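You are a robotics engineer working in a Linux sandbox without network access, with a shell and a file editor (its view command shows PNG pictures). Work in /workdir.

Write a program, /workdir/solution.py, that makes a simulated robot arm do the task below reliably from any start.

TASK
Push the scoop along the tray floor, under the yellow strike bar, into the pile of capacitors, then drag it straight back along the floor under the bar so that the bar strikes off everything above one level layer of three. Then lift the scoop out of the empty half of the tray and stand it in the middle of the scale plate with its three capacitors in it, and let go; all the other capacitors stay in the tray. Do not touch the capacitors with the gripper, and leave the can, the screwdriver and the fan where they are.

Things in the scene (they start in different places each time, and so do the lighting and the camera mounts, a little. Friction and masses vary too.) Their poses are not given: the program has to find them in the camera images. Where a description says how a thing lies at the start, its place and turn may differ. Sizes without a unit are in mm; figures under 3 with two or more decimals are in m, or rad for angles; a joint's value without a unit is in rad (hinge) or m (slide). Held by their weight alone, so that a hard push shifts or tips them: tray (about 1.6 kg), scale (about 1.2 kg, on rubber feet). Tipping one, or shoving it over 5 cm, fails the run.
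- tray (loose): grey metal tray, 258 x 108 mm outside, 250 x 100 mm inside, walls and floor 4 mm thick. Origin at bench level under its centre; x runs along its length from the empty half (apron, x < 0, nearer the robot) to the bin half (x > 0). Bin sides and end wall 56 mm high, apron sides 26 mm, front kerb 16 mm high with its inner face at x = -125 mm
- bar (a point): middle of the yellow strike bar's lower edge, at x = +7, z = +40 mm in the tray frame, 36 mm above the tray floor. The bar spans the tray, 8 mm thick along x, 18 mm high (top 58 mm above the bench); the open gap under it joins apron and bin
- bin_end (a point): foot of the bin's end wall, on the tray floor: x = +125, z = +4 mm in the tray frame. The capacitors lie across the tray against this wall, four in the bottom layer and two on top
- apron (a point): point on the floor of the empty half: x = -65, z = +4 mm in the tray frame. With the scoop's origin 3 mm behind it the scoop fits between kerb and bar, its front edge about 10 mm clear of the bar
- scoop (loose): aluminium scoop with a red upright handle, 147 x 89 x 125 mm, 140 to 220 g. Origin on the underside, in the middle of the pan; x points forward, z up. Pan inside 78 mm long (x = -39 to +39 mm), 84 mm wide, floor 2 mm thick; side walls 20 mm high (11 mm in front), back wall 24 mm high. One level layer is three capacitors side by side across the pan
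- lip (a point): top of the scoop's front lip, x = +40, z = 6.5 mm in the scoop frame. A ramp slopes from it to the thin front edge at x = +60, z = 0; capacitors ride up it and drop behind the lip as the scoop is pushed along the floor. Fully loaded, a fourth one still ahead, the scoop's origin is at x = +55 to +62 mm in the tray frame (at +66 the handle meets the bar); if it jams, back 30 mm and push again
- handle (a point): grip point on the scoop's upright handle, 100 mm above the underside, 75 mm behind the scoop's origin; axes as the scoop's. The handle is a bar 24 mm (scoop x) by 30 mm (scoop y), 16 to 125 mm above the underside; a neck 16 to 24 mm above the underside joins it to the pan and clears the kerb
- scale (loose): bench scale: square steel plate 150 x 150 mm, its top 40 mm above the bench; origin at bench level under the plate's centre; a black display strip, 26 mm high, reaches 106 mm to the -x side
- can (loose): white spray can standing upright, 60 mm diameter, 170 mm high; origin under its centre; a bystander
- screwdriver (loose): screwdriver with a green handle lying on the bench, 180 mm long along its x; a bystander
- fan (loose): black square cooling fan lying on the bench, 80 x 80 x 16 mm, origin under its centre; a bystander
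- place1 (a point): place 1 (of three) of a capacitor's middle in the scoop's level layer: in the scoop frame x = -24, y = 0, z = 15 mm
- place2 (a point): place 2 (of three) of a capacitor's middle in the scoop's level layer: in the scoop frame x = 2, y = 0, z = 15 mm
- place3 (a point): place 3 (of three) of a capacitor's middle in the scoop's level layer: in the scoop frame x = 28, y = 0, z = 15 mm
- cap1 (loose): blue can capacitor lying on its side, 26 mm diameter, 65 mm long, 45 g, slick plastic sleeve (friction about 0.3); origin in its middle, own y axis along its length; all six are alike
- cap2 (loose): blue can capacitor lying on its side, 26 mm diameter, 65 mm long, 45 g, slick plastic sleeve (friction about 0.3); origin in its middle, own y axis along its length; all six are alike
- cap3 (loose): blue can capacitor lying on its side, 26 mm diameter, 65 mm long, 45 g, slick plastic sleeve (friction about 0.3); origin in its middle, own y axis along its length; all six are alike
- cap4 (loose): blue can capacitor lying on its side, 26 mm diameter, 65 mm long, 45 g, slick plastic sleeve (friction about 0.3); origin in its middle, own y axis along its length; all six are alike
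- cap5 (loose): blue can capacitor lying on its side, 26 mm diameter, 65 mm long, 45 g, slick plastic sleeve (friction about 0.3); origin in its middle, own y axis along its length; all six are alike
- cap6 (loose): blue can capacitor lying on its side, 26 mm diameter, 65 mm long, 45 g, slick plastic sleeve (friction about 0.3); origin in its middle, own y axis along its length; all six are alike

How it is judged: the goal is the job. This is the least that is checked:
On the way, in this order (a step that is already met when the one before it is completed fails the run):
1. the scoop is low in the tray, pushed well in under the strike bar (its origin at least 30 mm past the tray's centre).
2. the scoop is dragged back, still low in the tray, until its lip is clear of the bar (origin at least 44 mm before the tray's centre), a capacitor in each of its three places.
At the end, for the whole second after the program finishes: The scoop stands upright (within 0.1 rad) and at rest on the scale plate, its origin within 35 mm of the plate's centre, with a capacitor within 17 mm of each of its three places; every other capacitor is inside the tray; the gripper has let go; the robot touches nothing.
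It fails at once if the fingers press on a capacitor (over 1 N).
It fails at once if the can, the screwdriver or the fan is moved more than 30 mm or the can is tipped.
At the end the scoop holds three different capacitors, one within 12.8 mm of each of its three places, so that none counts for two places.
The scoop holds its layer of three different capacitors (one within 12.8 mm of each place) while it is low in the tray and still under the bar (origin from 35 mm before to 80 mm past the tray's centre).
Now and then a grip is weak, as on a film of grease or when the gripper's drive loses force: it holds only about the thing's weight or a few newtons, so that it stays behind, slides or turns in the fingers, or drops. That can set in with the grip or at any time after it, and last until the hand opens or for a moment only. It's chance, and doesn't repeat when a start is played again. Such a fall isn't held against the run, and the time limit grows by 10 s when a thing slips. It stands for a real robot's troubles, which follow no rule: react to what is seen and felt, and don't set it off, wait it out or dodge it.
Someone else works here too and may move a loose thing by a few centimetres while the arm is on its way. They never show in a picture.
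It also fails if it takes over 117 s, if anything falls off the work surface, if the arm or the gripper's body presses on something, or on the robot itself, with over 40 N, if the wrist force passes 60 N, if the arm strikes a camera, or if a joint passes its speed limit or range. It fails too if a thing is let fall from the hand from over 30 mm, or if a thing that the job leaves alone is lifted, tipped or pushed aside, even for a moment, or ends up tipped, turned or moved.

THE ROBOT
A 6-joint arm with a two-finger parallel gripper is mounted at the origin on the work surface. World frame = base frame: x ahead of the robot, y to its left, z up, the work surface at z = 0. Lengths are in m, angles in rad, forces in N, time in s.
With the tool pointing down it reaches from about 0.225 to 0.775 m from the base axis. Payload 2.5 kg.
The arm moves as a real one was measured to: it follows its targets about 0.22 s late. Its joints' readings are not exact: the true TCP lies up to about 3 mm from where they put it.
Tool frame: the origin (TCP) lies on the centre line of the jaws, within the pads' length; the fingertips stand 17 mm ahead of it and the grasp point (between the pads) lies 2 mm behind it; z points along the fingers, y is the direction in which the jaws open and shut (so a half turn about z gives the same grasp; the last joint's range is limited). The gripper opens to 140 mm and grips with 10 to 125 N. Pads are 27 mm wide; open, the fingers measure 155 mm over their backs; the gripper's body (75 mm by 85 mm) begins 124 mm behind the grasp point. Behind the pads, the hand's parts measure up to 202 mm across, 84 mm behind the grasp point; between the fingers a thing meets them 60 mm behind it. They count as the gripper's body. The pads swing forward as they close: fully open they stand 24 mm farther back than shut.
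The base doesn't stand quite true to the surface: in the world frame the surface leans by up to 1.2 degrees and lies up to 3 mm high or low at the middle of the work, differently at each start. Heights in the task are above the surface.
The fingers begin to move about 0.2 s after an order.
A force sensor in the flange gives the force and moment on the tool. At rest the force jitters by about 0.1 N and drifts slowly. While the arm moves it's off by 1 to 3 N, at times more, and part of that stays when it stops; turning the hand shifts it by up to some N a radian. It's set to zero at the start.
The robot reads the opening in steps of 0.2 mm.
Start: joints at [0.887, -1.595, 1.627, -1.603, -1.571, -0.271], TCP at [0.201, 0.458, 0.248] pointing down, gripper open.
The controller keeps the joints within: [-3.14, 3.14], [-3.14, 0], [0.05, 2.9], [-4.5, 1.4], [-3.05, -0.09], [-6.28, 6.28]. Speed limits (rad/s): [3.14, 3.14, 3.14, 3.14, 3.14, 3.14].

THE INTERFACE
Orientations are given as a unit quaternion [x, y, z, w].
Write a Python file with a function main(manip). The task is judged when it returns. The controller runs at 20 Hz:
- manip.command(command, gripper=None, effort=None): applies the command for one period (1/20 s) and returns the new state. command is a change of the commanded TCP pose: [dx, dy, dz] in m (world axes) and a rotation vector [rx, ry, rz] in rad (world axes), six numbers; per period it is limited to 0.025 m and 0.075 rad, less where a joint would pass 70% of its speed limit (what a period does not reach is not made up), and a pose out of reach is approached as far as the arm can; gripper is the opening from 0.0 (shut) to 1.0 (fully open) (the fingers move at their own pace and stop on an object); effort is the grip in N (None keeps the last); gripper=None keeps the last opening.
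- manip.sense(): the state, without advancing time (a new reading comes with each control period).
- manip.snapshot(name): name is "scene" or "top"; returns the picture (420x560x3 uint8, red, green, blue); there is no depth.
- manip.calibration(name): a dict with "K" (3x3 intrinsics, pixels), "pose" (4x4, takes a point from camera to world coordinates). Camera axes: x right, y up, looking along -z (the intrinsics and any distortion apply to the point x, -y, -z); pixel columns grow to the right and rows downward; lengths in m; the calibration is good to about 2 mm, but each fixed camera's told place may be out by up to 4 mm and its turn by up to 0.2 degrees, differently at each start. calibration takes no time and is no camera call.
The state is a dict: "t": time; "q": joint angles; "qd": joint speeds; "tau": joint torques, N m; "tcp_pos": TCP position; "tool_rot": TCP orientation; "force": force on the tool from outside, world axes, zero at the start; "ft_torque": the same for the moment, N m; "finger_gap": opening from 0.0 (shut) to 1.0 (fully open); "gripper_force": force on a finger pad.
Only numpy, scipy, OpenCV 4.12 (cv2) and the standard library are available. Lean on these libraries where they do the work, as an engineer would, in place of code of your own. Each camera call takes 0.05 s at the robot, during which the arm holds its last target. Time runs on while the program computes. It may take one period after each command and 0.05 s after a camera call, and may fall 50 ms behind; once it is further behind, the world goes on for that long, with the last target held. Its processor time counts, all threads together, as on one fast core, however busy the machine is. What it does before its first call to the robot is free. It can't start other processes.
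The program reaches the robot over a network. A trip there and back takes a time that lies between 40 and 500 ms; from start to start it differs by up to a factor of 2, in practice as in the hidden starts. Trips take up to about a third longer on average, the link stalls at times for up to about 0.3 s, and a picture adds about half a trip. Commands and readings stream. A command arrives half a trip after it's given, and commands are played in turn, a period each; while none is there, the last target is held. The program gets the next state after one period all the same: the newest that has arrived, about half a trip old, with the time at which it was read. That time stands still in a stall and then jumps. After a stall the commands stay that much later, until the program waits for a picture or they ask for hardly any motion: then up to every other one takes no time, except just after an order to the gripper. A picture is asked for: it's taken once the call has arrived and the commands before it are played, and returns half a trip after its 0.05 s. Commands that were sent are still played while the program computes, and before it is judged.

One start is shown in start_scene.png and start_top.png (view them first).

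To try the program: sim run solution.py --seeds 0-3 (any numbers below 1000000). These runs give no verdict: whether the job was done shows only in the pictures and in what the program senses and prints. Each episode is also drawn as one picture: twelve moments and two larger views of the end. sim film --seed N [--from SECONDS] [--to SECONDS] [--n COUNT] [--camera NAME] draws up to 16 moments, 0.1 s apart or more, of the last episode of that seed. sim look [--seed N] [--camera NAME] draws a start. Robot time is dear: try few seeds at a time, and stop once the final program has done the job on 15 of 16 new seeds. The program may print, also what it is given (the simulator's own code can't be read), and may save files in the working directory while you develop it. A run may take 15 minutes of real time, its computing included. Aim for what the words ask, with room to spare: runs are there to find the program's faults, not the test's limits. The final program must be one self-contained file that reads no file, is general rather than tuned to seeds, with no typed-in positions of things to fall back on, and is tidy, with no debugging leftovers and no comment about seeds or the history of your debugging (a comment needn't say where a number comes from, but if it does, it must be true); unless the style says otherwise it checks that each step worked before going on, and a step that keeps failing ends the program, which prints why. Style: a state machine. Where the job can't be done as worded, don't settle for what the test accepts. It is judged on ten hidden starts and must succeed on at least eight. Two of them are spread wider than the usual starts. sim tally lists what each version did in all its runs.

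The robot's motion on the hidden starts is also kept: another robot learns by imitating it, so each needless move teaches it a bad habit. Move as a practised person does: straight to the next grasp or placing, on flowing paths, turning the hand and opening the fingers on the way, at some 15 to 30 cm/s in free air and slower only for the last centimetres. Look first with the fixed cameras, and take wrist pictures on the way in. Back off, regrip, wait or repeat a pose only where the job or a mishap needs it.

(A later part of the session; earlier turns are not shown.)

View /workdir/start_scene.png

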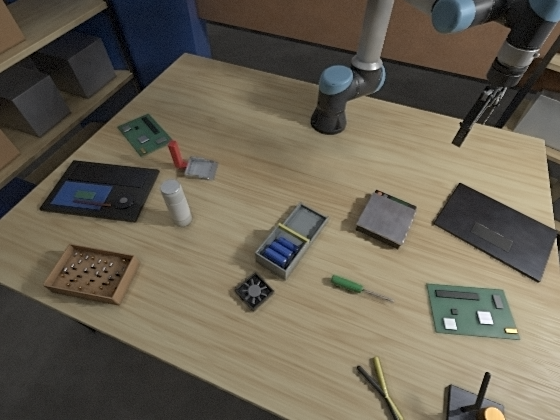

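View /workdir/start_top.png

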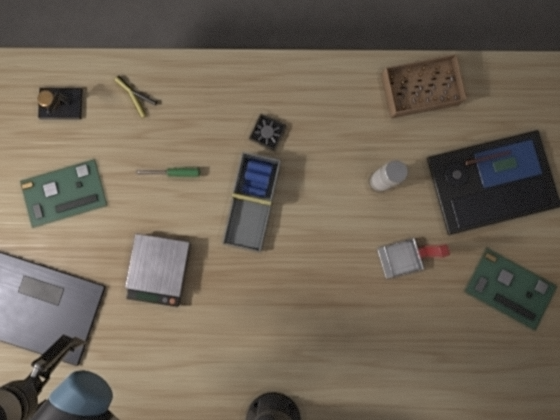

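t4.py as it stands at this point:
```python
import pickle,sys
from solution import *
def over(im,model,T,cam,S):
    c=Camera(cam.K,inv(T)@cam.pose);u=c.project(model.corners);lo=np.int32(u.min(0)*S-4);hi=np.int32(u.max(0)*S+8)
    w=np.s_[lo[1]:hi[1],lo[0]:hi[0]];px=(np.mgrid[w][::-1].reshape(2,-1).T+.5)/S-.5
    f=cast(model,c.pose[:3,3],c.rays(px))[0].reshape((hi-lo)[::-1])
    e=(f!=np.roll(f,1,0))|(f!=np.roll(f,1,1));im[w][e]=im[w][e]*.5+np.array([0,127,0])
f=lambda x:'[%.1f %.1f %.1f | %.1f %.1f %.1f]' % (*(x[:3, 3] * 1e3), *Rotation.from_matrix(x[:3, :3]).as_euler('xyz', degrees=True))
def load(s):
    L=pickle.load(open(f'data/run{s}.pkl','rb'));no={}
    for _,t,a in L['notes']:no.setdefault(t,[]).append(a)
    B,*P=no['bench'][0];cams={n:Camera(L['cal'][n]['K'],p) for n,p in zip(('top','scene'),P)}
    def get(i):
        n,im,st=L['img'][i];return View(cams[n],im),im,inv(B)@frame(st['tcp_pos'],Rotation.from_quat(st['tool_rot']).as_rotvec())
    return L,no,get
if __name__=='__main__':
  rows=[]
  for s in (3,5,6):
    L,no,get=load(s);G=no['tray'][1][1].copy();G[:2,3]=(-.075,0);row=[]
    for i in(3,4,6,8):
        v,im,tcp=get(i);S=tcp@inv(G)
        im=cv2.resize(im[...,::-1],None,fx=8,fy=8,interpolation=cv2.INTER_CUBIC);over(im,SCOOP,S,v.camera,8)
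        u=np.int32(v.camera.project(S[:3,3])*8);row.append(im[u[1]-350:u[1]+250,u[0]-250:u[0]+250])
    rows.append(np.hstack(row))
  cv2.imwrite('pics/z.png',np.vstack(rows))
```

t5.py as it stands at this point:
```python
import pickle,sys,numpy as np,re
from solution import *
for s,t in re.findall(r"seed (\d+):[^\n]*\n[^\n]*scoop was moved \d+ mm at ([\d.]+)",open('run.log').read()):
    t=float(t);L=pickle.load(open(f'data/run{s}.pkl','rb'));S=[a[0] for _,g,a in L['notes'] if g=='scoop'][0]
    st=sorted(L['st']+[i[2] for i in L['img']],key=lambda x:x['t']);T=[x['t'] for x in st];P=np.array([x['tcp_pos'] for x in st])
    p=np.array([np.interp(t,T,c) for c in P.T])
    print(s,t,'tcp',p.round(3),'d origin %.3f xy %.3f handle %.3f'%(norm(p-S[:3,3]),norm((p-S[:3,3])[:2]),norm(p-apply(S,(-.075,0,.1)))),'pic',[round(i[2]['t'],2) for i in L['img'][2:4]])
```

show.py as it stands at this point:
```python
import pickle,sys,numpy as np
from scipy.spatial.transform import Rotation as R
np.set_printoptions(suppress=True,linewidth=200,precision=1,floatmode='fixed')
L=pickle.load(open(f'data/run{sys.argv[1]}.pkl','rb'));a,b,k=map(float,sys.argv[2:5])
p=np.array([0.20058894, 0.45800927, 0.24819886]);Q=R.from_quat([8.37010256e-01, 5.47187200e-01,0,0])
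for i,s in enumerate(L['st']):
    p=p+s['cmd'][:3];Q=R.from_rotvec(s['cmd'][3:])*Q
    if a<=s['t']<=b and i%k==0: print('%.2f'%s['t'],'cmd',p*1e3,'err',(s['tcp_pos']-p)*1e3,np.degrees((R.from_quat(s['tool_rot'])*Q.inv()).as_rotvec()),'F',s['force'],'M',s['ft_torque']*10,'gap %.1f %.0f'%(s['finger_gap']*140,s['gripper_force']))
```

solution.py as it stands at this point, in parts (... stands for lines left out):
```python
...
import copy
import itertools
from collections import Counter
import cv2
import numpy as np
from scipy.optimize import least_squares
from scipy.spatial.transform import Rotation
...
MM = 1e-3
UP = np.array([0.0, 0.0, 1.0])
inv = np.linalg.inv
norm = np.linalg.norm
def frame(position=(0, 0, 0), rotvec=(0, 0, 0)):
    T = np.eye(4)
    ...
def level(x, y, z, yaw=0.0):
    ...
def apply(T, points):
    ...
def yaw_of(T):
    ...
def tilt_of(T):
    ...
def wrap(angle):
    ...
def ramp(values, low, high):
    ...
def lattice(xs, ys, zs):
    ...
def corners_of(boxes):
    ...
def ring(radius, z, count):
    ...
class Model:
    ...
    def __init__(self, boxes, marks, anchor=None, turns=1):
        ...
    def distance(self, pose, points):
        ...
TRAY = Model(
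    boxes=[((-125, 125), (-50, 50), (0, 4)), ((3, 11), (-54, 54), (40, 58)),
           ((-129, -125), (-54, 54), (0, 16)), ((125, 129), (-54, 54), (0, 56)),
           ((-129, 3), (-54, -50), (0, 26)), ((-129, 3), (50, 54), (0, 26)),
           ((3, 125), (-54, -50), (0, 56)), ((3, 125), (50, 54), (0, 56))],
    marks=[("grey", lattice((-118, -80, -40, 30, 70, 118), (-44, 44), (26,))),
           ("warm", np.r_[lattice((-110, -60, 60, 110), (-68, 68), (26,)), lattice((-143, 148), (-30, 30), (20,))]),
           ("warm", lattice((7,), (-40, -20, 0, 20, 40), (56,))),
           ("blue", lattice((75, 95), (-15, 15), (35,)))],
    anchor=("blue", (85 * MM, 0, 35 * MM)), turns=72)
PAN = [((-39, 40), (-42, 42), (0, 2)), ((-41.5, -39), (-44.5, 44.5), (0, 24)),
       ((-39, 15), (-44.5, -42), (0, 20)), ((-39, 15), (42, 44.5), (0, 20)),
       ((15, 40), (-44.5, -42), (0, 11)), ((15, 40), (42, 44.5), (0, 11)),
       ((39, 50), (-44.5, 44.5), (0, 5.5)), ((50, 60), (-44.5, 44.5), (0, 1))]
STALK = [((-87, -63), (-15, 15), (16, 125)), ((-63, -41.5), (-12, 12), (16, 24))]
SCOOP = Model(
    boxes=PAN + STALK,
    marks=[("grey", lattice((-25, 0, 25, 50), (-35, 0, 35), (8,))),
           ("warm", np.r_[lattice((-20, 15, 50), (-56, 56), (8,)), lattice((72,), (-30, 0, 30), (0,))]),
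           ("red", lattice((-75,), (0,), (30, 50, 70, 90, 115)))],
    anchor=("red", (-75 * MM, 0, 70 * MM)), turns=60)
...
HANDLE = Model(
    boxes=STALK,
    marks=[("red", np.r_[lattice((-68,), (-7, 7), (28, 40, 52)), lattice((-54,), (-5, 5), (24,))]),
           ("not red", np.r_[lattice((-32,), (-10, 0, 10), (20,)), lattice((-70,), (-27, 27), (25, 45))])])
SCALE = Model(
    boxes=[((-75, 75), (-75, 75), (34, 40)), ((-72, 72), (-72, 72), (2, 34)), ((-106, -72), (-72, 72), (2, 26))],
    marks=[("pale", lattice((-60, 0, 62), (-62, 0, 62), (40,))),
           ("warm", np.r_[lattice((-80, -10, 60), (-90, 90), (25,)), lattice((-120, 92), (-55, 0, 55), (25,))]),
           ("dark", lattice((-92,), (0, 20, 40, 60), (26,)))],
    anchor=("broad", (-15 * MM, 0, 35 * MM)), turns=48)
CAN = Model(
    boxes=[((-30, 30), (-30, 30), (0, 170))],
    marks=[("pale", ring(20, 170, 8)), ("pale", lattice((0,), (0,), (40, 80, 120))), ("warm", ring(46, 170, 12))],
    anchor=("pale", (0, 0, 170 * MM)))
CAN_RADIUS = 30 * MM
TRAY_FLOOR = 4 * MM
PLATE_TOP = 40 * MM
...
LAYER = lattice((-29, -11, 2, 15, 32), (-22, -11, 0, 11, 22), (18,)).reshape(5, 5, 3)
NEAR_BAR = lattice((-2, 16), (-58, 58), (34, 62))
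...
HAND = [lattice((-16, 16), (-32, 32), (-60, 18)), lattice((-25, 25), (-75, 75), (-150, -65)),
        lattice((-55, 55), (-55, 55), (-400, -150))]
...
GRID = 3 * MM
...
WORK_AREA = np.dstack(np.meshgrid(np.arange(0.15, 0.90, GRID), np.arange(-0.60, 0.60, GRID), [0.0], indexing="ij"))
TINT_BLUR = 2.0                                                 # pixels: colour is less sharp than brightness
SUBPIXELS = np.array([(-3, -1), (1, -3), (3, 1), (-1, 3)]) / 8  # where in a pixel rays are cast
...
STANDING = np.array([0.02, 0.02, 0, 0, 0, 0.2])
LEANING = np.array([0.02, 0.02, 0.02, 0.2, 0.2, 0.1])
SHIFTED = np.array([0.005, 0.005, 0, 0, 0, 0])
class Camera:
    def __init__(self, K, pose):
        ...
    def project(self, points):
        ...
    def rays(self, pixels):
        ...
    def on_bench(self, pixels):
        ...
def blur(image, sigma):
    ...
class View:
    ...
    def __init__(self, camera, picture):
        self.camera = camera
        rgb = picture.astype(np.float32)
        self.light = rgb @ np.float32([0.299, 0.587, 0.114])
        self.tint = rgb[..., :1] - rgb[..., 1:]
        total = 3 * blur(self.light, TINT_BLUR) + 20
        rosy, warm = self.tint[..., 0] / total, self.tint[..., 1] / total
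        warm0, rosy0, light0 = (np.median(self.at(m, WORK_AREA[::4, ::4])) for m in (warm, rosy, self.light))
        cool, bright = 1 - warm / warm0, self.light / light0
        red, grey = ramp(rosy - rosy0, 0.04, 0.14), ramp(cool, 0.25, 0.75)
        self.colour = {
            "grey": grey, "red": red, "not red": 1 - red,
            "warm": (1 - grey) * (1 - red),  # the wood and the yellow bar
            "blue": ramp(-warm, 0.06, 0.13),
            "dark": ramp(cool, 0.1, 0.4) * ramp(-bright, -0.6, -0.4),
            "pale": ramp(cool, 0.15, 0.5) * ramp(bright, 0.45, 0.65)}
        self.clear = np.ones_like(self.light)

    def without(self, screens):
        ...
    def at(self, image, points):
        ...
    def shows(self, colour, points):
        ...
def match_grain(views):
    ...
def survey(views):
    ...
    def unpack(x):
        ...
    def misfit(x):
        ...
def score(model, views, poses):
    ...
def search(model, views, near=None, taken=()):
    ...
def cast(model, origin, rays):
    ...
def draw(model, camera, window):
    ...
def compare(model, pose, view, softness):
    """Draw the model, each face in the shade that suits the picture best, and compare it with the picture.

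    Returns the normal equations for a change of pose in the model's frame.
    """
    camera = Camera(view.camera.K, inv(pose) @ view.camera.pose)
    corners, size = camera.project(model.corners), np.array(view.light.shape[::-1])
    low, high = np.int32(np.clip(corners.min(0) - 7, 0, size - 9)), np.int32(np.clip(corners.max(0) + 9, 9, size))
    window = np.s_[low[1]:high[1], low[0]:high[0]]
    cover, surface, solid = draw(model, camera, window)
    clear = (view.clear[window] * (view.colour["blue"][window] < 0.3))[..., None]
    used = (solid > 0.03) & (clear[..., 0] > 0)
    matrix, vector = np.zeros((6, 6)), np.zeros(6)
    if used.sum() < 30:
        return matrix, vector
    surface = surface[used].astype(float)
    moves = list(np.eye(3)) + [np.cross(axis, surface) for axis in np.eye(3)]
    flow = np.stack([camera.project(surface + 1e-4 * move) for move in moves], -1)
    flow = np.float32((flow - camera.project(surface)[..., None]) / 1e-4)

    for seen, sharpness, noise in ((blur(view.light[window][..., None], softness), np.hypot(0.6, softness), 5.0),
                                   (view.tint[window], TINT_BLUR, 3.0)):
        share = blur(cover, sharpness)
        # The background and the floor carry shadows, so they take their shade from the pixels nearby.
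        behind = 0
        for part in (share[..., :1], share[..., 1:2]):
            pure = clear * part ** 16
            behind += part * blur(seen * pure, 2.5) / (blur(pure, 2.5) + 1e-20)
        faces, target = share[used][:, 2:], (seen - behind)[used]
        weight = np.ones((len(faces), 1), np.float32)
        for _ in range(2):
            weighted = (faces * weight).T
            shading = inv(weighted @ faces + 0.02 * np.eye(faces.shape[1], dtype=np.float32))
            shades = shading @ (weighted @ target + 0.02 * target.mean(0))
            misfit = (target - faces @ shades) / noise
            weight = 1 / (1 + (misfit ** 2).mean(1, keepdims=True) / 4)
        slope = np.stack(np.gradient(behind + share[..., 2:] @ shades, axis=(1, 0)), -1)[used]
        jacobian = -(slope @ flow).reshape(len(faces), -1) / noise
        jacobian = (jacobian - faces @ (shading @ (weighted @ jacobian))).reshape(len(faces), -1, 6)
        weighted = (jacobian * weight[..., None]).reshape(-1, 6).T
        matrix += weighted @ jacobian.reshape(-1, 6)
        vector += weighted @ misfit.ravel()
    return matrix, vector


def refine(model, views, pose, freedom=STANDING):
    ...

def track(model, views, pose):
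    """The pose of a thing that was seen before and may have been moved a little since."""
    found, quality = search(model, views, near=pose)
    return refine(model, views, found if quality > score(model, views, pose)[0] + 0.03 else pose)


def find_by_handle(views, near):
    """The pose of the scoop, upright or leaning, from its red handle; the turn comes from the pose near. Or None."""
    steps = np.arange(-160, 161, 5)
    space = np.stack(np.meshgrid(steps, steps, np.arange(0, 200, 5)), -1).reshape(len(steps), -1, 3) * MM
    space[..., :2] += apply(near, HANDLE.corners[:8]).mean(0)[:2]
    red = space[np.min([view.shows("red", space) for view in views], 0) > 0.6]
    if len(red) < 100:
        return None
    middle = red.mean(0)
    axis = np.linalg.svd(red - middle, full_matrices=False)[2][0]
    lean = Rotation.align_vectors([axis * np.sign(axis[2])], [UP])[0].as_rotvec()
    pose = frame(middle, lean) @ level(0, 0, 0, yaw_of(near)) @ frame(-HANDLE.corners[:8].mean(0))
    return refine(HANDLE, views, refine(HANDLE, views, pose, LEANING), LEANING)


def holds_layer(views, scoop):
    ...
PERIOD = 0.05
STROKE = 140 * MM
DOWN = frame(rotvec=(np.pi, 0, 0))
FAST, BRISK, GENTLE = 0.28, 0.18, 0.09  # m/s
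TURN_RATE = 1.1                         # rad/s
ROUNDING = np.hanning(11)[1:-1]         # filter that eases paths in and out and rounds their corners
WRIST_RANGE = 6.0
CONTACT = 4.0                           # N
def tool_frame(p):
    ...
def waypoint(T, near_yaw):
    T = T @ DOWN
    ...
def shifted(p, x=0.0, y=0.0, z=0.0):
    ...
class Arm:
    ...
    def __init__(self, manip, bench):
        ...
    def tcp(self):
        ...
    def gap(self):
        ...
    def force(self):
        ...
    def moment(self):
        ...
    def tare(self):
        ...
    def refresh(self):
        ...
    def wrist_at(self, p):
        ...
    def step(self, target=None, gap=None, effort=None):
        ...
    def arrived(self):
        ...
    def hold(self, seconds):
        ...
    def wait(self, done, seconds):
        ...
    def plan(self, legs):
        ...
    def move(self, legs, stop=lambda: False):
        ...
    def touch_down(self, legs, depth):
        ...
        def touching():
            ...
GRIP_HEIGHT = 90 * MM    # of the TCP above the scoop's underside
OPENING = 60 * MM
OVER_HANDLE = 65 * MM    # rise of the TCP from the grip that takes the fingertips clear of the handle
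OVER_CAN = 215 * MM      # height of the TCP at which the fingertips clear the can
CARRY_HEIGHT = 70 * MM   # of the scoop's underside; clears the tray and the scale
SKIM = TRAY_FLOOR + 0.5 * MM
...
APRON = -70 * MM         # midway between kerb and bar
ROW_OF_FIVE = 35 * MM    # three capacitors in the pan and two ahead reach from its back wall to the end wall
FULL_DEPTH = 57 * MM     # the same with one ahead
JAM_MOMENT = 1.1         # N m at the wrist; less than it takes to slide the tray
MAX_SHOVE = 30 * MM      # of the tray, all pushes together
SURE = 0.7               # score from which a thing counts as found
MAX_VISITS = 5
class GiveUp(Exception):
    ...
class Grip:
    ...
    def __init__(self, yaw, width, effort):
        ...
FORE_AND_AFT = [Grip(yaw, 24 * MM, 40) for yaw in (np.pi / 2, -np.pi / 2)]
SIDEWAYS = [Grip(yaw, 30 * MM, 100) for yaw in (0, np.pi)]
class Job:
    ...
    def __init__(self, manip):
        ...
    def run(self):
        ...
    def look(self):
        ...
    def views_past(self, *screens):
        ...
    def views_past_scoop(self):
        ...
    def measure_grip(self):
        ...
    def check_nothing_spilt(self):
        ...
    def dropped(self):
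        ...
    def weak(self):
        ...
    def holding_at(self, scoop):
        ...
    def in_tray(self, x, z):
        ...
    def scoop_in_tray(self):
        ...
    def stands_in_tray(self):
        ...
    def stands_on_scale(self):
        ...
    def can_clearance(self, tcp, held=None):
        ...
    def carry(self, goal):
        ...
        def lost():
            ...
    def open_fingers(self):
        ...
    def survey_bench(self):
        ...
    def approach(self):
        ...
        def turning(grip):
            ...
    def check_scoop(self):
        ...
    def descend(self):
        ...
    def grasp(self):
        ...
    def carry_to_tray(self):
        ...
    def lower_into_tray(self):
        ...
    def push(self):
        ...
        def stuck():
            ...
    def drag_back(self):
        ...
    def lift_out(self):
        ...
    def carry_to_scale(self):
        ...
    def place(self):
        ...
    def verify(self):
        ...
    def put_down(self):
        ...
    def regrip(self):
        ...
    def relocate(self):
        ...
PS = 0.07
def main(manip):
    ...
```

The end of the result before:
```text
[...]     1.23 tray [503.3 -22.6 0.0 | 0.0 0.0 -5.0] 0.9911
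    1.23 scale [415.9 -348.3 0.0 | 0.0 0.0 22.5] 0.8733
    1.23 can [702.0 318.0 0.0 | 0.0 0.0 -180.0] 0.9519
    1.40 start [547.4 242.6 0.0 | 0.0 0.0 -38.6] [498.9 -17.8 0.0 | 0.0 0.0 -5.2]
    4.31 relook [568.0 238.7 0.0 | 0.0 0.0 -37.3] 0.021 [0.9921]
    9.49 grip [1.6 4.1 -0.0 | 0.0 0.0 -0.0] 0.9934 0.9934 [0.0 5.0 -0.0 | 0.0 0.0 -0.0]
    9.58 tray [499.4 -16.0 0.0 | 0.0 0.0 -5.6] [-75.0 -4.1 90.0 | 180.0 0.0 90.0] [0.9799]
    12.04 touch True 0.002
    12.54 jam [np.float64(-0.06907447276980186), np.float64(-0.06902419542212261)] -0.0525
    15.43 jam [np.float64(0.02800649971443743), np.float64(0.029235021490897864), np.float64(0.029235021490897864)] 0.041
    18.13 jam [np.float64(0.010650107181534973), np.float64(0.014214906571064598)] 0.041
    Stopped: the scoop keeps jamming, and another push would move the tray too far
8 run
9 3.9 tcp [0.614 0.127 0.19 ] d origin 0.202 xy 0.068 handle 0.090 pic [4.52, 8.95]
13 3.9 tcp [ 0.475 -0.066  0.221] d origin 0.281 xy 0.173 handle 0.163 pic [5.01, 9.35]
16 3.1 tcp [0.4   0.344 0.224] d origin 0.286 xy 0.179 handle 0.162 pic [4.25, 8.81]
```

```bash
cd /workdir; python3 show.py 16 11.7 15.6 2 | cut -c1-150; cat > t6.py <<'E'
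from t4 import *
rows=[];row=[]
for s in (9,10,11,12,13,14,15,16):
    L,no,get=load(s);G=no['tray'][1][1].copy();G[:3,3]=(-.075,0,.09);G=level(-.075,0,.09,np.round(yaw_of(G)/np.pi*2)*np.pi/2)@DOWN
    v,im,tcp=get(4);S=tcp@inv(G)
    w=v.without([apply(tcp,b) for b in HAND]+[apply(no['start'][0][1],NEAR_BAR)])
    im=np.uint8(im*(.6+.4*w.clear[...,None]))
    im=cv2.resize(im[...,::-1],None,fx=8,fy=8,interpolation=cv2.INTER_CUBIC);over(im,SCOOP,S,v.camera,8)
    u=np.int32(v.camera.project(S[:3,3])*8);row.append(im[u[1]-300:u[1]+250,u[0]-250:u[0]+250])
for s in (9,10,12,13):
    L,no,get=load(s);v,im,tcp=get(2);S=no['relook'][0][0]
    w=v.without([apply(tcp,b) for b in HAND]+[apply(no['can'][0][0],CAN.corners)])
    im=np.uint8(im*(.6+.4*w.clear[...,None]))
    im=cv2.resize(im[...,::-1],None,fx=8,fy=8,interpolation=cv2.INTER_CUBIC);over(im,SCOOP,S,v.camera,8)
    u=np.int32(v.camera.project(S[:3,3])*8);row.append(im[u[1]-300:u[1]+250,u[0]-250:u[0]+250])
cv2.imwrite('pics/z.png',np.vstack([np.hstack(row[i:i+4]) for i in(0,4,8)]))
E
python3 t6.py
```

View /workdir/pics/z.png

```text
11.79 cmd [354.7  -5.4  93.5] err [-0.2  0.1  1.5] [ 0.0  0.0 -0.0] F [ 1.5  0.4 -2.0] M [0.3 0.3 0.3] gap 23.4 40
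11.89 cmd [354.7  -5.4  93.5] err [-0.2  0.1  1.4] [ 0.0  0.0 -0.0] F [ 1.3  0.4 -1.6] M [0.3 0.4 0.4] gap 23.4 40
11.99 cmd [354.7  -5.4  93.3] err [-0.0  0.0  1.4] [-0.0  0.0  0.0] F [-0.1  0.9  4.5] M [1.8 3.9 0.4] gap 23.4 41
12.09 cmd [354.7  -5.4  94.7] err [ 0.3 -0.1 -0.1] [-0.0 -0.1  0.0] F [-1.8  1.3 11.4] M [2.9 7.1 0.5] gap 23.4 42
12.19 cmd [355.2  -5.5  94.8] err [-0.0 -0.2 -0.3] [-0.0 -0.1  0.0] F [-2.6  1.6 15.6] M [3.8 9.2 0.5] gap 23.4 42
12.29 cmd [358.0  -5.8  95.0] err [-2.8  0.1 -0.5] [-0.1 -0.1  0.0] F [-3.2  1.8 17.9] M [ 4.2 10.3  0.6] gap 23.4 43
12.39 cmd [364.3  -6.4  95.1] err [-8.9  0.7 -0.7] [-0.1 -0.1  0.0] F [-3.4  1.7 19.1] M [ 4.4 11.1  0.5] gap 23.4 43
12.48 cmd [370.8  -7.0  95.2] err [-15.5   1.3  -0.8] [-0.1 -0.1  0.0] F [-2.9  1.5 17.5] M [3.7 8.6 0.5] gap 23.4 43
12.58 cmd [372.0  -7.1  95.2] err [-16.8   1.5  -0.7] [-0.0 -0.1 -0.0] F [2.1 0.2 4.0] M [-1.0 -6.3  0.1] gap 23.4 41
12.68 cmd [371.7  -7.1  95.2] err [-16.5   1.6  -0.6] [-0.0 -0.1  0.0] F [1.4 0.1 1.4] M [-0.3 -3.0  0.2] gap 23.4 41
12.78 cmd [370.9  -7.0  95.2] err [-15.0   1.5  -0.5] [-0.0  0.0  0.0] F [ 0.6  0.0 -0.4] M [0.6 1.8 0.3] gap 23.4 41
12.89 cmd [370.3  -7.0  95.2] err [-11.0   1.1  -0.4] [ 0.0  0.0 -0.0] F [ 0.3  0.6 -2.1] M [0.3 1.3 0.2] gap 23.4 41
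12.97 cmd [370.2  -6.9  95.2] err [-6.7  0.7 -0.2] [ 0.0  0.0 -0.0] F [ 1.3  0.4 -2.0] M [0.1 0.4 0.2] gap 23.4 41
13.09 cmd [370.2  -6.9  95.2] err [-2.0  0.2 -0.1] [0.0 0.0 0.0] F [ 1.0 -0.1 -2.2] M [ 0.1 -0.0  0.3] gap 23.4 41
13.19 cmd [370.2  -6.9  95.2] err [-0.1  0.0 -0.2] [0.0 0.0 0.0] F [ 1.1 -0.4 -1.5] M [-0.0  0.1  0.1] gap 23.4 41
13.29 cmd [370.1  -6.9  95.2] err [ 0.5 -0.0 -0.1] [0.0 0.0 0.0] F [ 1.4  0.0 -1.7] M [-0.1  0.2  0.3] gap 23.4 41
13.38 cmd [371.1  -7.0  95.2] err [-0.6  0.1 -0.2] [ 0.0  0.0 -0.0] F [ 1.4 -0.0 -1.7] M [0.1 0.3 0.3] gap 23.4 41
13.49 cmd [375.2  -7.4  95.2] err [-4.9  0.5 -0.2] [ 0.0  0.0 -0.0] F [ 1.6 -0.1 -1.4] M [-0.0  0.2  0.4] gap 23.4 41
13.59 cmd [382.5  -8.2  95.2] err [-12.4   1.3  -0.2] [ 0.0  0.0 -0.0] F [ 1.7 -0.0 -1.3] M [-0.1  0.1  0.4] gap 23.4 41
13.68 cmd [391.4  -9.0  95.2] err [-21.3   2.1  -0.2] [ 0.0  0.0 -0.0] F [ 1.9 -0.2 -1.6] M [-0.1  0.1  0.4] gap 23.4 41
13.79 cmd [400.3  -9.9  95.2] err [-30.3   3.0  -0.2] [ 0.0  0.0 -0.0] F [ 1.6 -0.2 -1.5] M [-0.1  0.3  0.4] gap 23.4 41
13.88 cmd [409.0 -10.8  95.2] err [-38.8   3.9  -0.2] [0.0 0.0 0.0] F [ 1.4  0.1 -1.6] M [0.0 0.6 0.3] gap 23.4 41
13.98 cmd [417.1 -11.5  95.2] err [-45.2   4.5  -0.2] [0.0 0.0 0.0] F [ 0.8  0.1 -1.8] M [-0.0  1.0  0.2] gap 23.4 41
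14.09 cmd [424.4 -12.3  95.2] err [-48.1   4.7  -0.1] [ 0.0  0.0 -0.0] F [ 0.5  0.3 -2.0] M [0.2 1.1 0.3] gap 23.4 41
14.19 cmd [431.5 -13.0  95.2] err [-48.6   4.8  -0.1] [ 0.0  0.0 -0.0] F [ 0.7  0.5 -2.0] M [0.1 1.1 0.2] gap 23.4 41
14.28 cmd [438.4 -13.6  95.3] err [-48.5   4.7  -0.0] [ 0.0  0.0 -0.0] F [ 0.6  0.1 -2.4] M [0.2 0.7 0.3] gap 23.4 41
14.39 cmd [445.4 -14.3  95.3] err [-46.6   4.5  -0.1] [0.0 0.0 0.0] F [ 0.3  0.2 -2.9] M [0.2 2.1 0.1] gap 23.4 40
14.48 cmd [452.4 -15.0  95.3] err [-45.9   4.5  -0.1] [ 0.0  0.0 -0.0] F [ 0.1  0.4 -2.8] M [0.4 2.0 0.2] gap 23.4 40
14.59 cmd [459.1 -15.7  95.3] err [-44.0   4.3  -0.1] [0.0 0.0 0.0] F [ 0.4  0.2 -3.0] M [0.1 2.0 0.2] gap 23.4 40
14.69 cmd [465.1 -16.2  95.3] err [-42.6   4.2  -0.2] [0.0 0.1 0.0] F [-0.2  0.3 -3.8] M [0.6 4.6 0.2] gap 23.4 40
14.78 cmd [469.7 -16.7  95.3] err [-41.2   4.0  -0.2] [ 0.0  0.1 -0.0] F [ 0.7 -0.1 -4.5] M [-0.0  4.1  0.1] gap 23.4 40
14.88 cmd [473.5 -17.1  95.3] err [-37.2   3.7  -0.2] [0.0 0.1 0.0] F [ 1.0  0.2 -3.2] M [0.3 3.1 0.3] gap 23.4 40
14.99 cmd [476.8 -17.4  95.3] err [-32.9   3.2  -0.2] [0.0 0.1 0.0] F [ 1.1  0.2 -3.5] M [0.4 2.5 0.4] gap 23.4 40
15.09 cmd [479.2 -17.6  95.3] err [-28.6   2.8  -0.3] [0.0 0.1 0.0] F [ 0.3  0.5 -3.8] M [0.1 4.7 0.2] gap 23.4 40
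15.19 cmd [480.4 -17.7  95.3] err [-23.2   2.3  -0.3] [ 0.0  0.1 -0.0] F [ 0.8  0.3 -3.9] M [0.4 3.5 0.3] gap 23.4 40
15.28 cmd [480.6 -17.8  95.3] err [-18.5   1.8  -0.4] [0.0 0.1 0.0] F [-0.3  0.8 -3.1] M [1.5 6.8 0.4] gap 23.4 41
15.39 cmd [480.6 -17.8  95.3] err [-12.8   1.3  -0.3] [0.0 0.1 0.0] F [-2.2  0.3 -3.0] M [ 3.1 13.9  0.1] gap 23.4 41
15.49 cmd [480.6 -17.8  95.3] err [-8.8  0.9 -0.4] [0.0 0.1 0.0] F [-0.1 -0.6 -3.2] M [0.5 6.2 0.1] gap 23.4 41
15.59 cmd [479.7 -17.7  95.3] err [-4.6  0.5 -0.4] [0.0 0.1 0.0] F [-1.1  0.3 -2.7] M [1.9 9.3 0.4] gap 23.4 41
```

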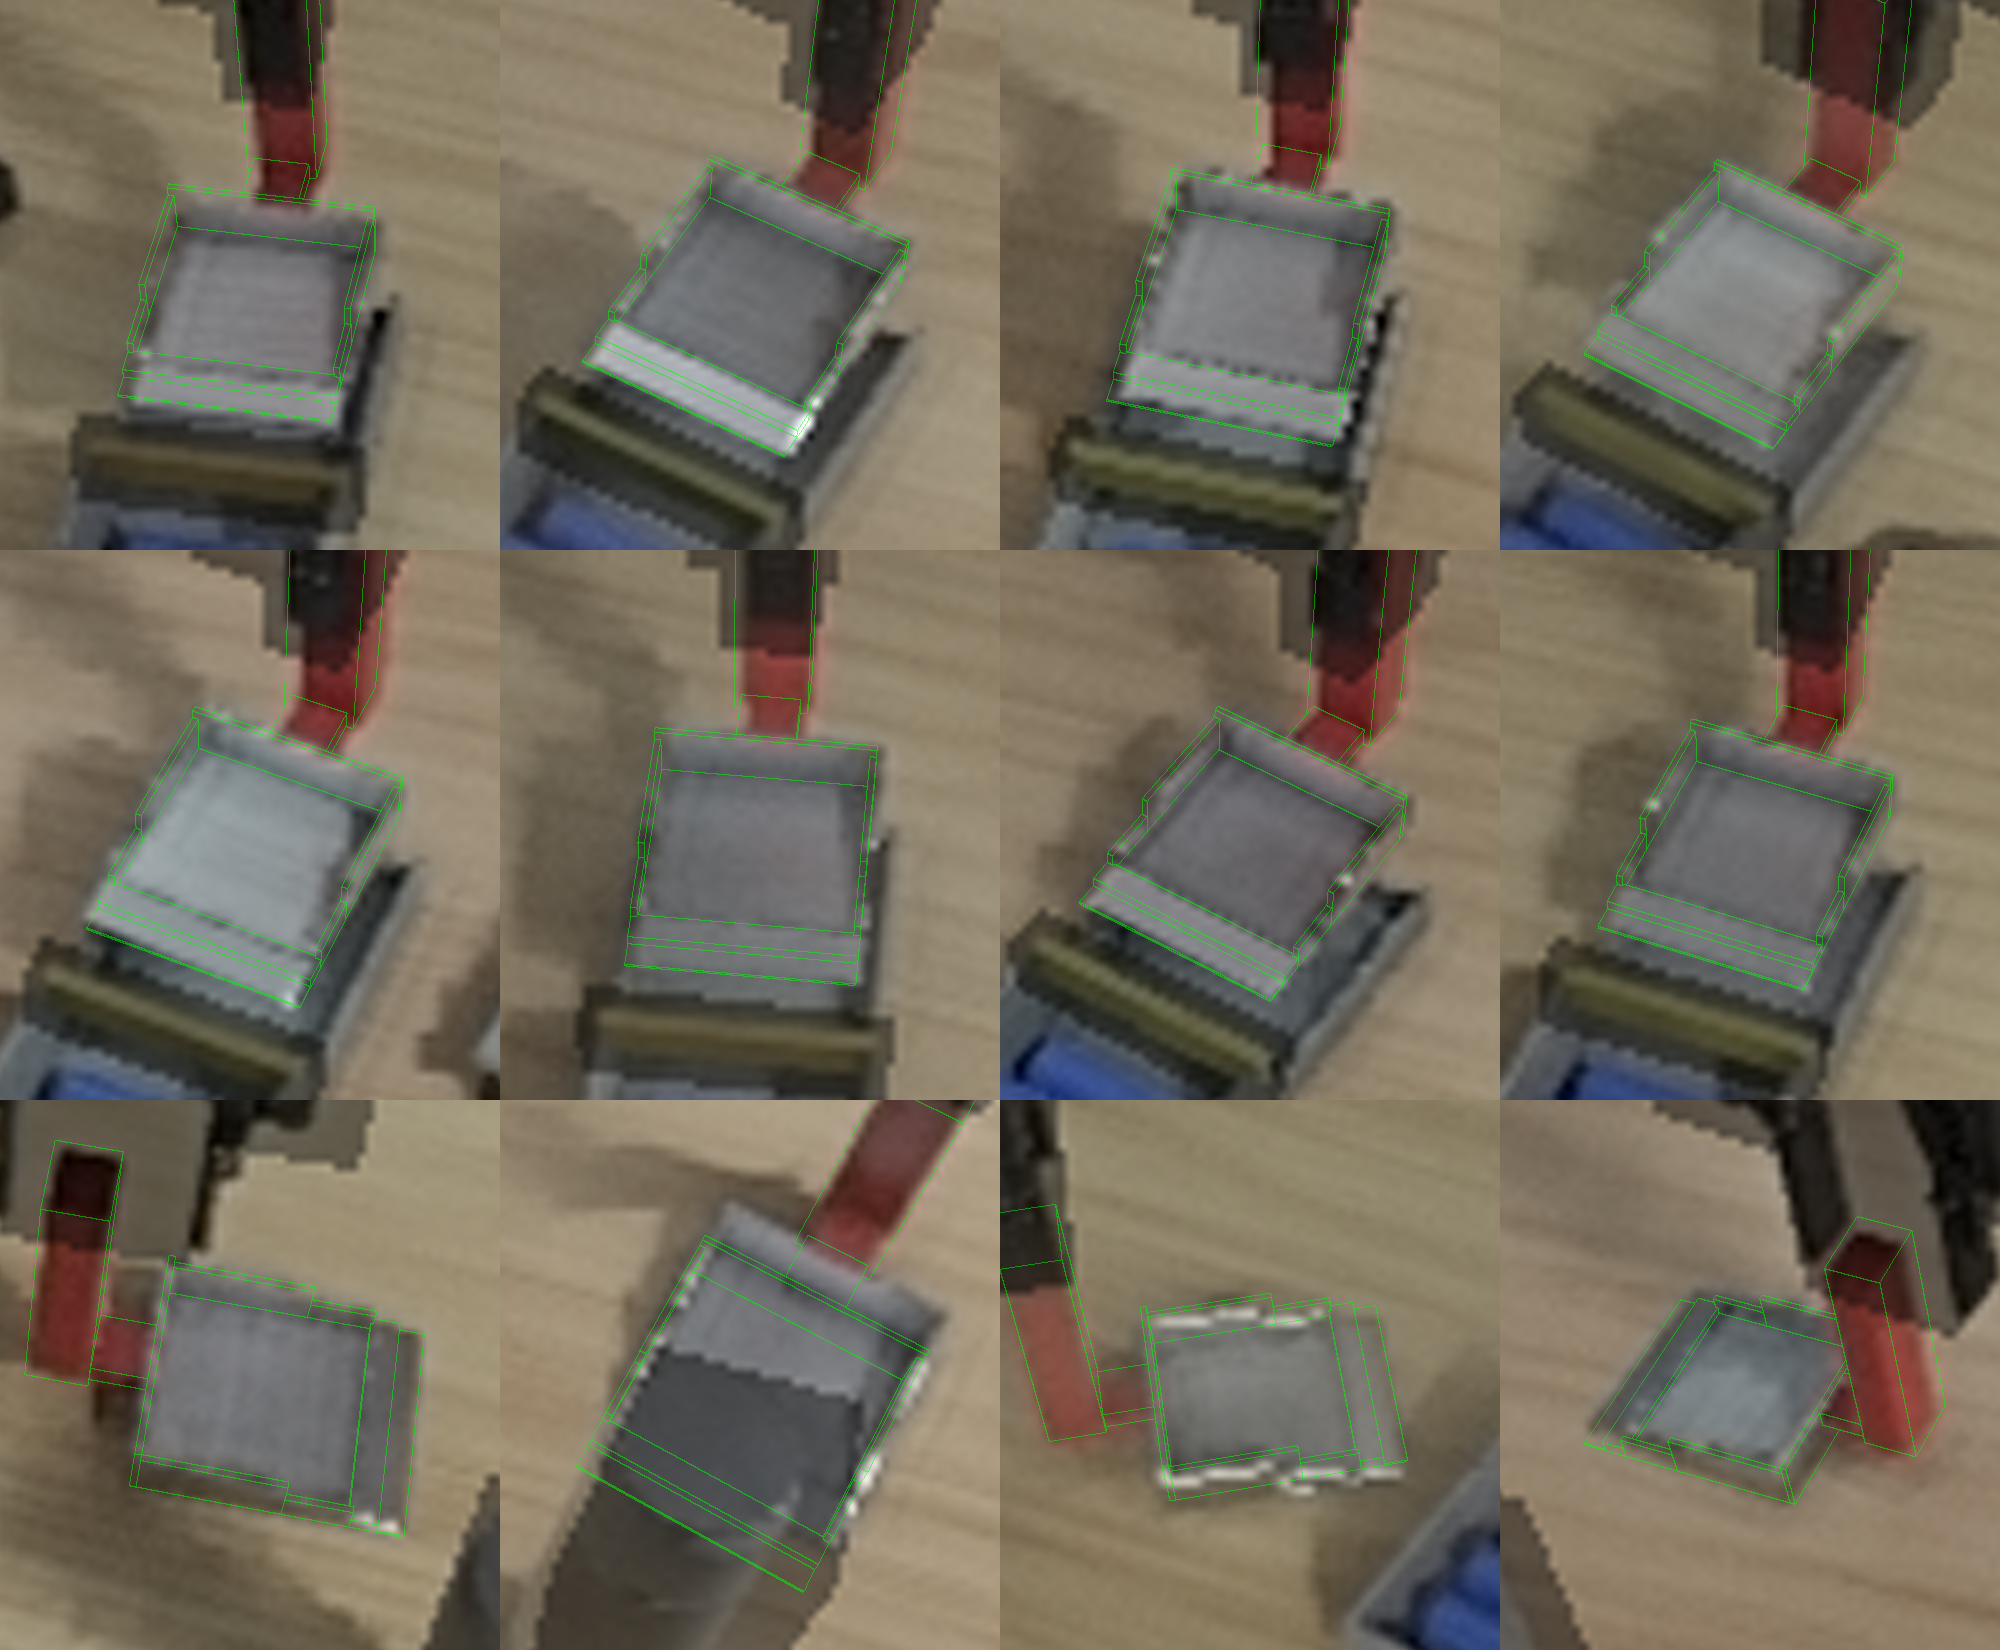

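```bash
cd /workdir; python3 - <<'E'
s=open('solution.py').read()
s=s.replace("blur(view.light[window][..., None], softness), np.hypot(0.6, softness), 5.0)","blur(np.minimum(view.light[window], P[0]*view.light0)[..., None], softness), np.hypot(0.6, softness), P[1])")
s=s.replace("TINT_BLUR, 3.0)","TINT_BLUR, P[2])").replace("0.02 * np.eye(faces","P[3] * np.eye(faces").replace("0.02 * target.mean(0)","P[3] * target[faces.sum(1)>.5*faces.sum(1).max()].mean(0)")
s=s.replace("keepdims=True) / 4)","keepdims=True) / P[4])").replace("pure, 2.5)","pure, P[5])").replace("        cool, bright =","        self.light0=light0\n        cool, bright =")
open('tune.py','w').write(s+"\nP=[9,5,3,.02,4,2.5]\n")
E
cat > t7.py <<'E'
import tune,pickle,sys
from tune import *
from multiprocessing import Pool
np.set_printoptions(suppress=True,precision=1,linewidth=200)
D=[]
for s in range(17):
    L=pickle.load(open(f'data/run{s}.pkl','rb'));N=('top','scene')
    v=[View(Camera(**L['cal'][n]),L['img'][i][1]) for i,n in enumerate(N)];B,c=survey(v)
    for a,b in zip(v,c):a.camera=b
    S=refine(SCOOP,v,refine(SCOOP,v,search(SCOOP,v)[0]));T=refine(TRAY,v,search(TRAY,v)[0]);can=search(CAN,v,taken=[(SCOOP,S),(SCALE,search(SCALE,v)[0])])[0]
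    r=None
    if s not in(2,3,8,9,13,16):
        n,im,st=L['img'][3 if s<3 else 2];tcp=inv(B)@frame(st['tcp_pos'],Rotation.from_quat(st['tool_rot']).as_rotvec())
        r=View(c[1],im).without([apply(tcp,b) for b in HAND]+[apply(can,CAN.corners)])
    D.append((v,S,T,r))
def ev(p):
    tune.P[:]=p;rng=np.random.default_rng(0);E=[[],[],[],[]]
    d=lambda A,B:(inv(A)@B)[:2,3]*1e3
    for v,S,T,r in D:
        pert=lambda S:S@level(*rng.uniform(-.005,.005,2),0,rng.uniform(-.04,.04))
        a,b=(refine(SCOOP,[w],pert(S)) for w in v);E[0].append(d(a,b));E[3].append(d(S,a))
        if r is not None:E[1].append(d(a,refine(SCOOP,[r],pert(S))))
        E[2].append(d(*(refine(TRAY,[w],pert(T)) for w in v)))
    return str(p)+' '+' | '.join('%s rms %.1f max %.1f'%(n,np.sqrt((np.array(e)**2).sum(1).mean()),norm(e,axis=1).max()) for n,e in zip(('scoop','relook','tray','top'),E))
if __name__=='__main__':
  with Pool(4) as p:
    for r in p.map(ev,eval(sys.argv[1])):print(r)
E
OMP_NUM_THREADS=1 python3 t7.py "[[9,5,3,.02,4,2.5],[1.25,5,3,.02,4,2.5],[9,10,3,.02,4,2.5],[9,20,3,.02,4,2.5],[9,5,3,.5,4,2.5],[9,5,3,3,4,2.5],[9,5,3,.02,1,2.5],[9,5,3,.02,20,2.5],[9,5,3,.02,4,1.5],[9,5,3,.02,4,4],[1.25,10,3,.5,4,2.5],[1.25,10,2,.5,2,2.5]]"
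```

```text
[9, 5, 3, 0.02, 4, 2.5] scoop rms 2.6 max 4.1 | relook rms 2.6 max 3.4 | tray rms 1.6 max 3.4 | top rms 1.0 max 2.0
[1.25, 5, 3, 0.02, 4, 2.5] scoop rms 2.6 max 4.1 | relook rms 2.6 max 3.4 | tray rms 1.6 max 3.5 | top rms 1.1 max 2.0
[9, 10, 3, 0.02, 4, 2.5] scoop rms 2.4 max 3.7 | relook rms 2.4 max 3.5 | tray rms 1.5 max 3.0 | top rms 1.0 max 1.8
[9, 20, 3, 0.02, 4, 2.5] scoop rms 2.5 max 3.7 | relook rms 2.5 max 4.1 | tray rms 1.7 max 3.0 | top rms 1.1 max 1.9
[9, 5, 3, 0.5, 4, 2.5] scoop rms 2.2 max 3.8 | relook rms 2.5 max 3.7 | tray rms 1.5 max 2.7 | top rms 0.9 max 1.8
[9, 5, 3, 3, 4, 2.5] scoop rms 2.0 max 3.4 | relook rms 2.3 max 3.5 | tray rms 1.6 max 2.5 | top rms 1.1 max 1.8
[9, 5, 3, 0.02, 1, 2.5] scoop rms 2.5 max 3.8 | relook rms 2.4 max 3.7 | tray rms 1.6 max 3.6 | top rms 1.0 max 1.9
[9, 5, 3, 0.02, 20, 2.5] scoop rms 2.6 max 3.9 | relook rms 2.5 max 3.4 | tray rms 1.9 max 4.1 | top rms 1.2 max 2.3
[9, 5, 3, 0.02, 4, 1.5] scoop rms 2.6 max 4.1 | relook rms 2.6 max 3.6 | tray rms 1.5 max 3.0 | top rms 1.1 max 2.1
[9, 5, 3, 0.02, 4, 4] scoop rms 2.7 max 4.2 | relook rms 2.7 max 4.0 | tray rms 2.1 max 4.3 | top rms 1.1 max 2.0
[1.25, 10, 3, 0.5, 4, 2.5] scoop rms 2.0 max 3.4 | relook rms 2.4 max 3.8 | tray rms 1.5 max 2.6 | top rms 1.0 max 1.8
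[1.25, 10, 2, 0.5, 2, 2.5] scoop rms 2.1 max 3.6 | relook rms 2.5 max 3.9 | tray rms 1.5 max 2.6 | top rms 1.2 max 2.0
```

```bash
cd /workdir; python3 - <<'E'
s=open('solution.py').read()
def rep(a,b):
    global s
    assert a in s,a
    s=s.replace(a,b)
rep("softness), 5.0)","softness), 9.0)")
rep("0.02 * np.eye(faces","np.eye(faces");rep("0.02 * target.mean(0)","usual")
rep("        weight = np.ones((len(faces), 1), np.float32)\n","        weight = np.ones((len(faces), 1), np.float32)\n        usual = faces.sum(1) @ target / (faces.sum(1) @ faces.sum(1) + 1e-6)  # slivers of faces tend to this shade\n")
a=s.index("    found, quality = search(model, views, near=pose)");b=s.index("def find_by_handle")
s=s[:a]+'''    found, quality = search(model, views, near=pose)
    pose = refine(model, views, pose)
    if quality > score(model, views, pose)[0] + 0.02:
        found = refine(model, views, refine(model, views, found))
        if score(model, views, found)[0] > score(model, views, pose)[0]:
            return found
    return pose


'''+s[b:]
open('solution.py','w').write(s)
E
cat > t8.py <<'E'
from t4 import *
import time
np.set_printoptions(suppress=True,precision=1,linewidth=200)
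rng=np.random.default_rng(0)
for s in range(3,17):
    L,no,get=load(s);v=[get(0)[0],get(1)[0]]
    S=refine(SCOOP,v,refine(SCOOP,v,search(SCOOP,v)[0]));can=no['can'][0][0]
    w,im,tcp=get(2);r=[w.without([apply(tcp,b) for b in HAND]+[apply(can,CAN.corners)])]
    t=time.time();A=track(SCOOP,r,S);t=time.time()-t
    e=[]
    for k in range(8):
        a=k*np.pi/4;d=rng.uniform(.012,.04);e.append(norm((track(SCOOP,r,A@level(d*np.cos(a),d*np.sin(a),0,rng.uniform(-.15,.15)))-A)[:2,3])*1e3)
    print(s,f(inv(S)@A),'%.2f t%.2f'%(score(SCOOP,r,A)[0],t),np.array(e))
E
OMP_NUM_THREADS=1 python3 t8.py; for s in 9 10 11 12 13 14 15; do python3 - $s <<'E'
import pickle,sys,numpy as np
L=pickle.load(open(f'data/run{sys.argv[1]}.pkl','rb'));t={a[0]:t for t,g,a in L['notes'] if g=='STATE'}
print(sys.argv[1],np.round([np.hypot(*s['ft_torque'][:2]) for s in L['st'] if t['drag_back']-1.2<s['t']<t['drag_back']+.8],1))
E
done
```

```text
3 [-4.9 -23.3 0.0 | 0.0 0.0 1.0] 0.93 t0.08 [0.2 0.1 0.  0.  0.2 0.2 0.  0.2]
4 [0.2 -0.4 0.0 | 0.0 0.0 0.5] 0.97 t0.04 [0.  0.1 0.2 5.7 4.5 0.  0.  0. ]
5 [-2.1 -1.2 0.0 | 0.0 0.0 -0.3] 0.99 t0.03 [0.1 8.3 0.1 0.1 0.1 0.1 0.1 0. ]
6 [-2.6 0.2 -0.0 | 0.0 0.0 -0.6] 0.90 t0.07 [2.5 0.8 0.  0.  0.  0.1 0.1 0.4]
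7 [-2.3 0.2 0.0 | 0.0 0.0 -0.3] 0.93 t0.09 [6.3 5.  6.8 0.1 0.  0.  0.1 4.3]
8 [-9.6 -5.4 0.0 | 0.0 0.0 0.5] 0.84 t0.02 [14.6  0.5  0.6  0.5  1.1  0.4  0.3  0.5]
9 [-8.9 20.2 0.0 | 0.0 0.0 -0.1] 0.97 t0.04 [0.1 0.1 0.3 0.1 0.1 6.3 0.1 0.1]
10 [19.5 -0.9 0.0 | 0.0 0.0 -0.2] 0.92 t0.10 [4.8 0.1 0.3 0.3 0.2 0.3 0.  0. ]
11 [-0.1 -0.3 0.0 | 0.0 0.0 1.1] 0.99 t0.04 [0.2 0.5 0.1 0.1 0.1 4.9 0.1 0.1]
12 [0.4 -0.3 0.0 | 0.0 0.0 -0.9] 0.92 t0.08 [0.1 0.3 0.8 0.  0.  0.1 0.1 0.1]
13 [26.5 -14.0 0.0 | 0.0 0.0 7.7] 0.92 t0.07 [3.1 3.1 3.  3.1 3.1 3.1 0.9 3.1]
14 [2.8 1.6 0.0 | 0.0 0.0 1.4] 0.94 t0.02 [0.2 0.2 0.2 0.3 0.1 0.2 0.2 0.2]
15 [0.3 0.7 0.0 | 0.0 0.0 -1.6] 0.91 t0.08 [0.1 0.  0.  0.  0.1 0.6 0.  0.1]
16 [17.3 9.1 0.0 | 0.0 0.0 0.0] 0.99 t0.04 [0.4 0.3 0.2 0.6 0.4 8.6 0.4 0.7]
9 [0.  0.4 0.2 0.2 0.1 0.1 0.1 0.1 0.5 0.3 0.3 0.3 0.3 0.3 0.3 0.2 0.5 0.3
 0.3 0.4 1.1 0.4 2.7 1.7 1.9 1.9 1.8 1.9 1.9 1.9 1.9 1.9 1.9 1.4 0.5 0.2
 0.2 0.2 0.2]
10 [0.  0.2 0.2 0.2 0.2 0.1 0.2 0.1 0.5 0.3 0.3 0.3 0.3 0.3 0.3 0.2 0.7 0.3
 0.5 0.3 0.3 0.3 3.  1.7 1.8 1.8 1.8 1.8 1.9 1.9 1.9 1.9 1.6 1.  0.2 0.1
 0.1 0.2 0.2]
11 [0.2 0.2 0.2 0.2 0.2 0.2 0.7 0.4 0.4 0.4 0.3 0.3 0.3 0.2 0.5 0.7 0.4 0.4
 0.3 0.3 0.3 0.8 2.7 2.1 2.1 2.1 2.1 2.1 2.2 2.1 2.1 1.8 1.  0.1 0.  0.
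 0.1 0.  0.1]
12 [0.4 0.4 0.2 0.2 0.2 0.2 0.3 0.7 0.5 0.3 0.5 0.4 0.4 0.4 0.4 0.5 0.6 0.4
 0.5 0.6 0.2 0.3 3.4 2.3 2.4 2.4 2.4 2.4 2.5 2.5 2.5 2.5 2.5 2.5 2.2 1.6
 0.8 0.2 0.1 0.2]
13 [0.3 0.3 0.2 0.2 0.2 0.2 0.2 0.7 0.6 0.4 0.4 0.4 0.4 0.4 0.3 0.5 0.4 0.5
 0.4 1.  0.1 0.5 3.2 2.2 2.3 2.4 2.4 2.4 2.4 2.4 2.4 2.4 2.2 1.6 0.7 0.2
 0.2 0.2 0.2]
14 [0.5 0.3 0.3 0.3 0.2 0.2 0.3 0.9 0.5 0.3 0.4 0.4 0.4 0.5 0.3 0.7 0.5 0.5
 0.6 0.4 0.4 0.5 1.5 2.4 2.3 2.4 2.4 2.4 2.4 2.5 2.4 2.4 1.8 0.7 0.3 0.3
 0.3 0.3 0.3 0.3]
15 [0.3 0.2 0.2 0.2 0.2 0.2 0.2 0.6 0.3 0.5 0.4 0.4 0.3 0.3 0.2 0.6 0.6 0.4
 0.5 0.9 0.3 0.5 2.4 2.2 2.3 2.3 2.3 2.4 2.4 2.4 2.4 2.3 1.9 1.2 0.2 0.2
 0.2 0.3 0.3]
```

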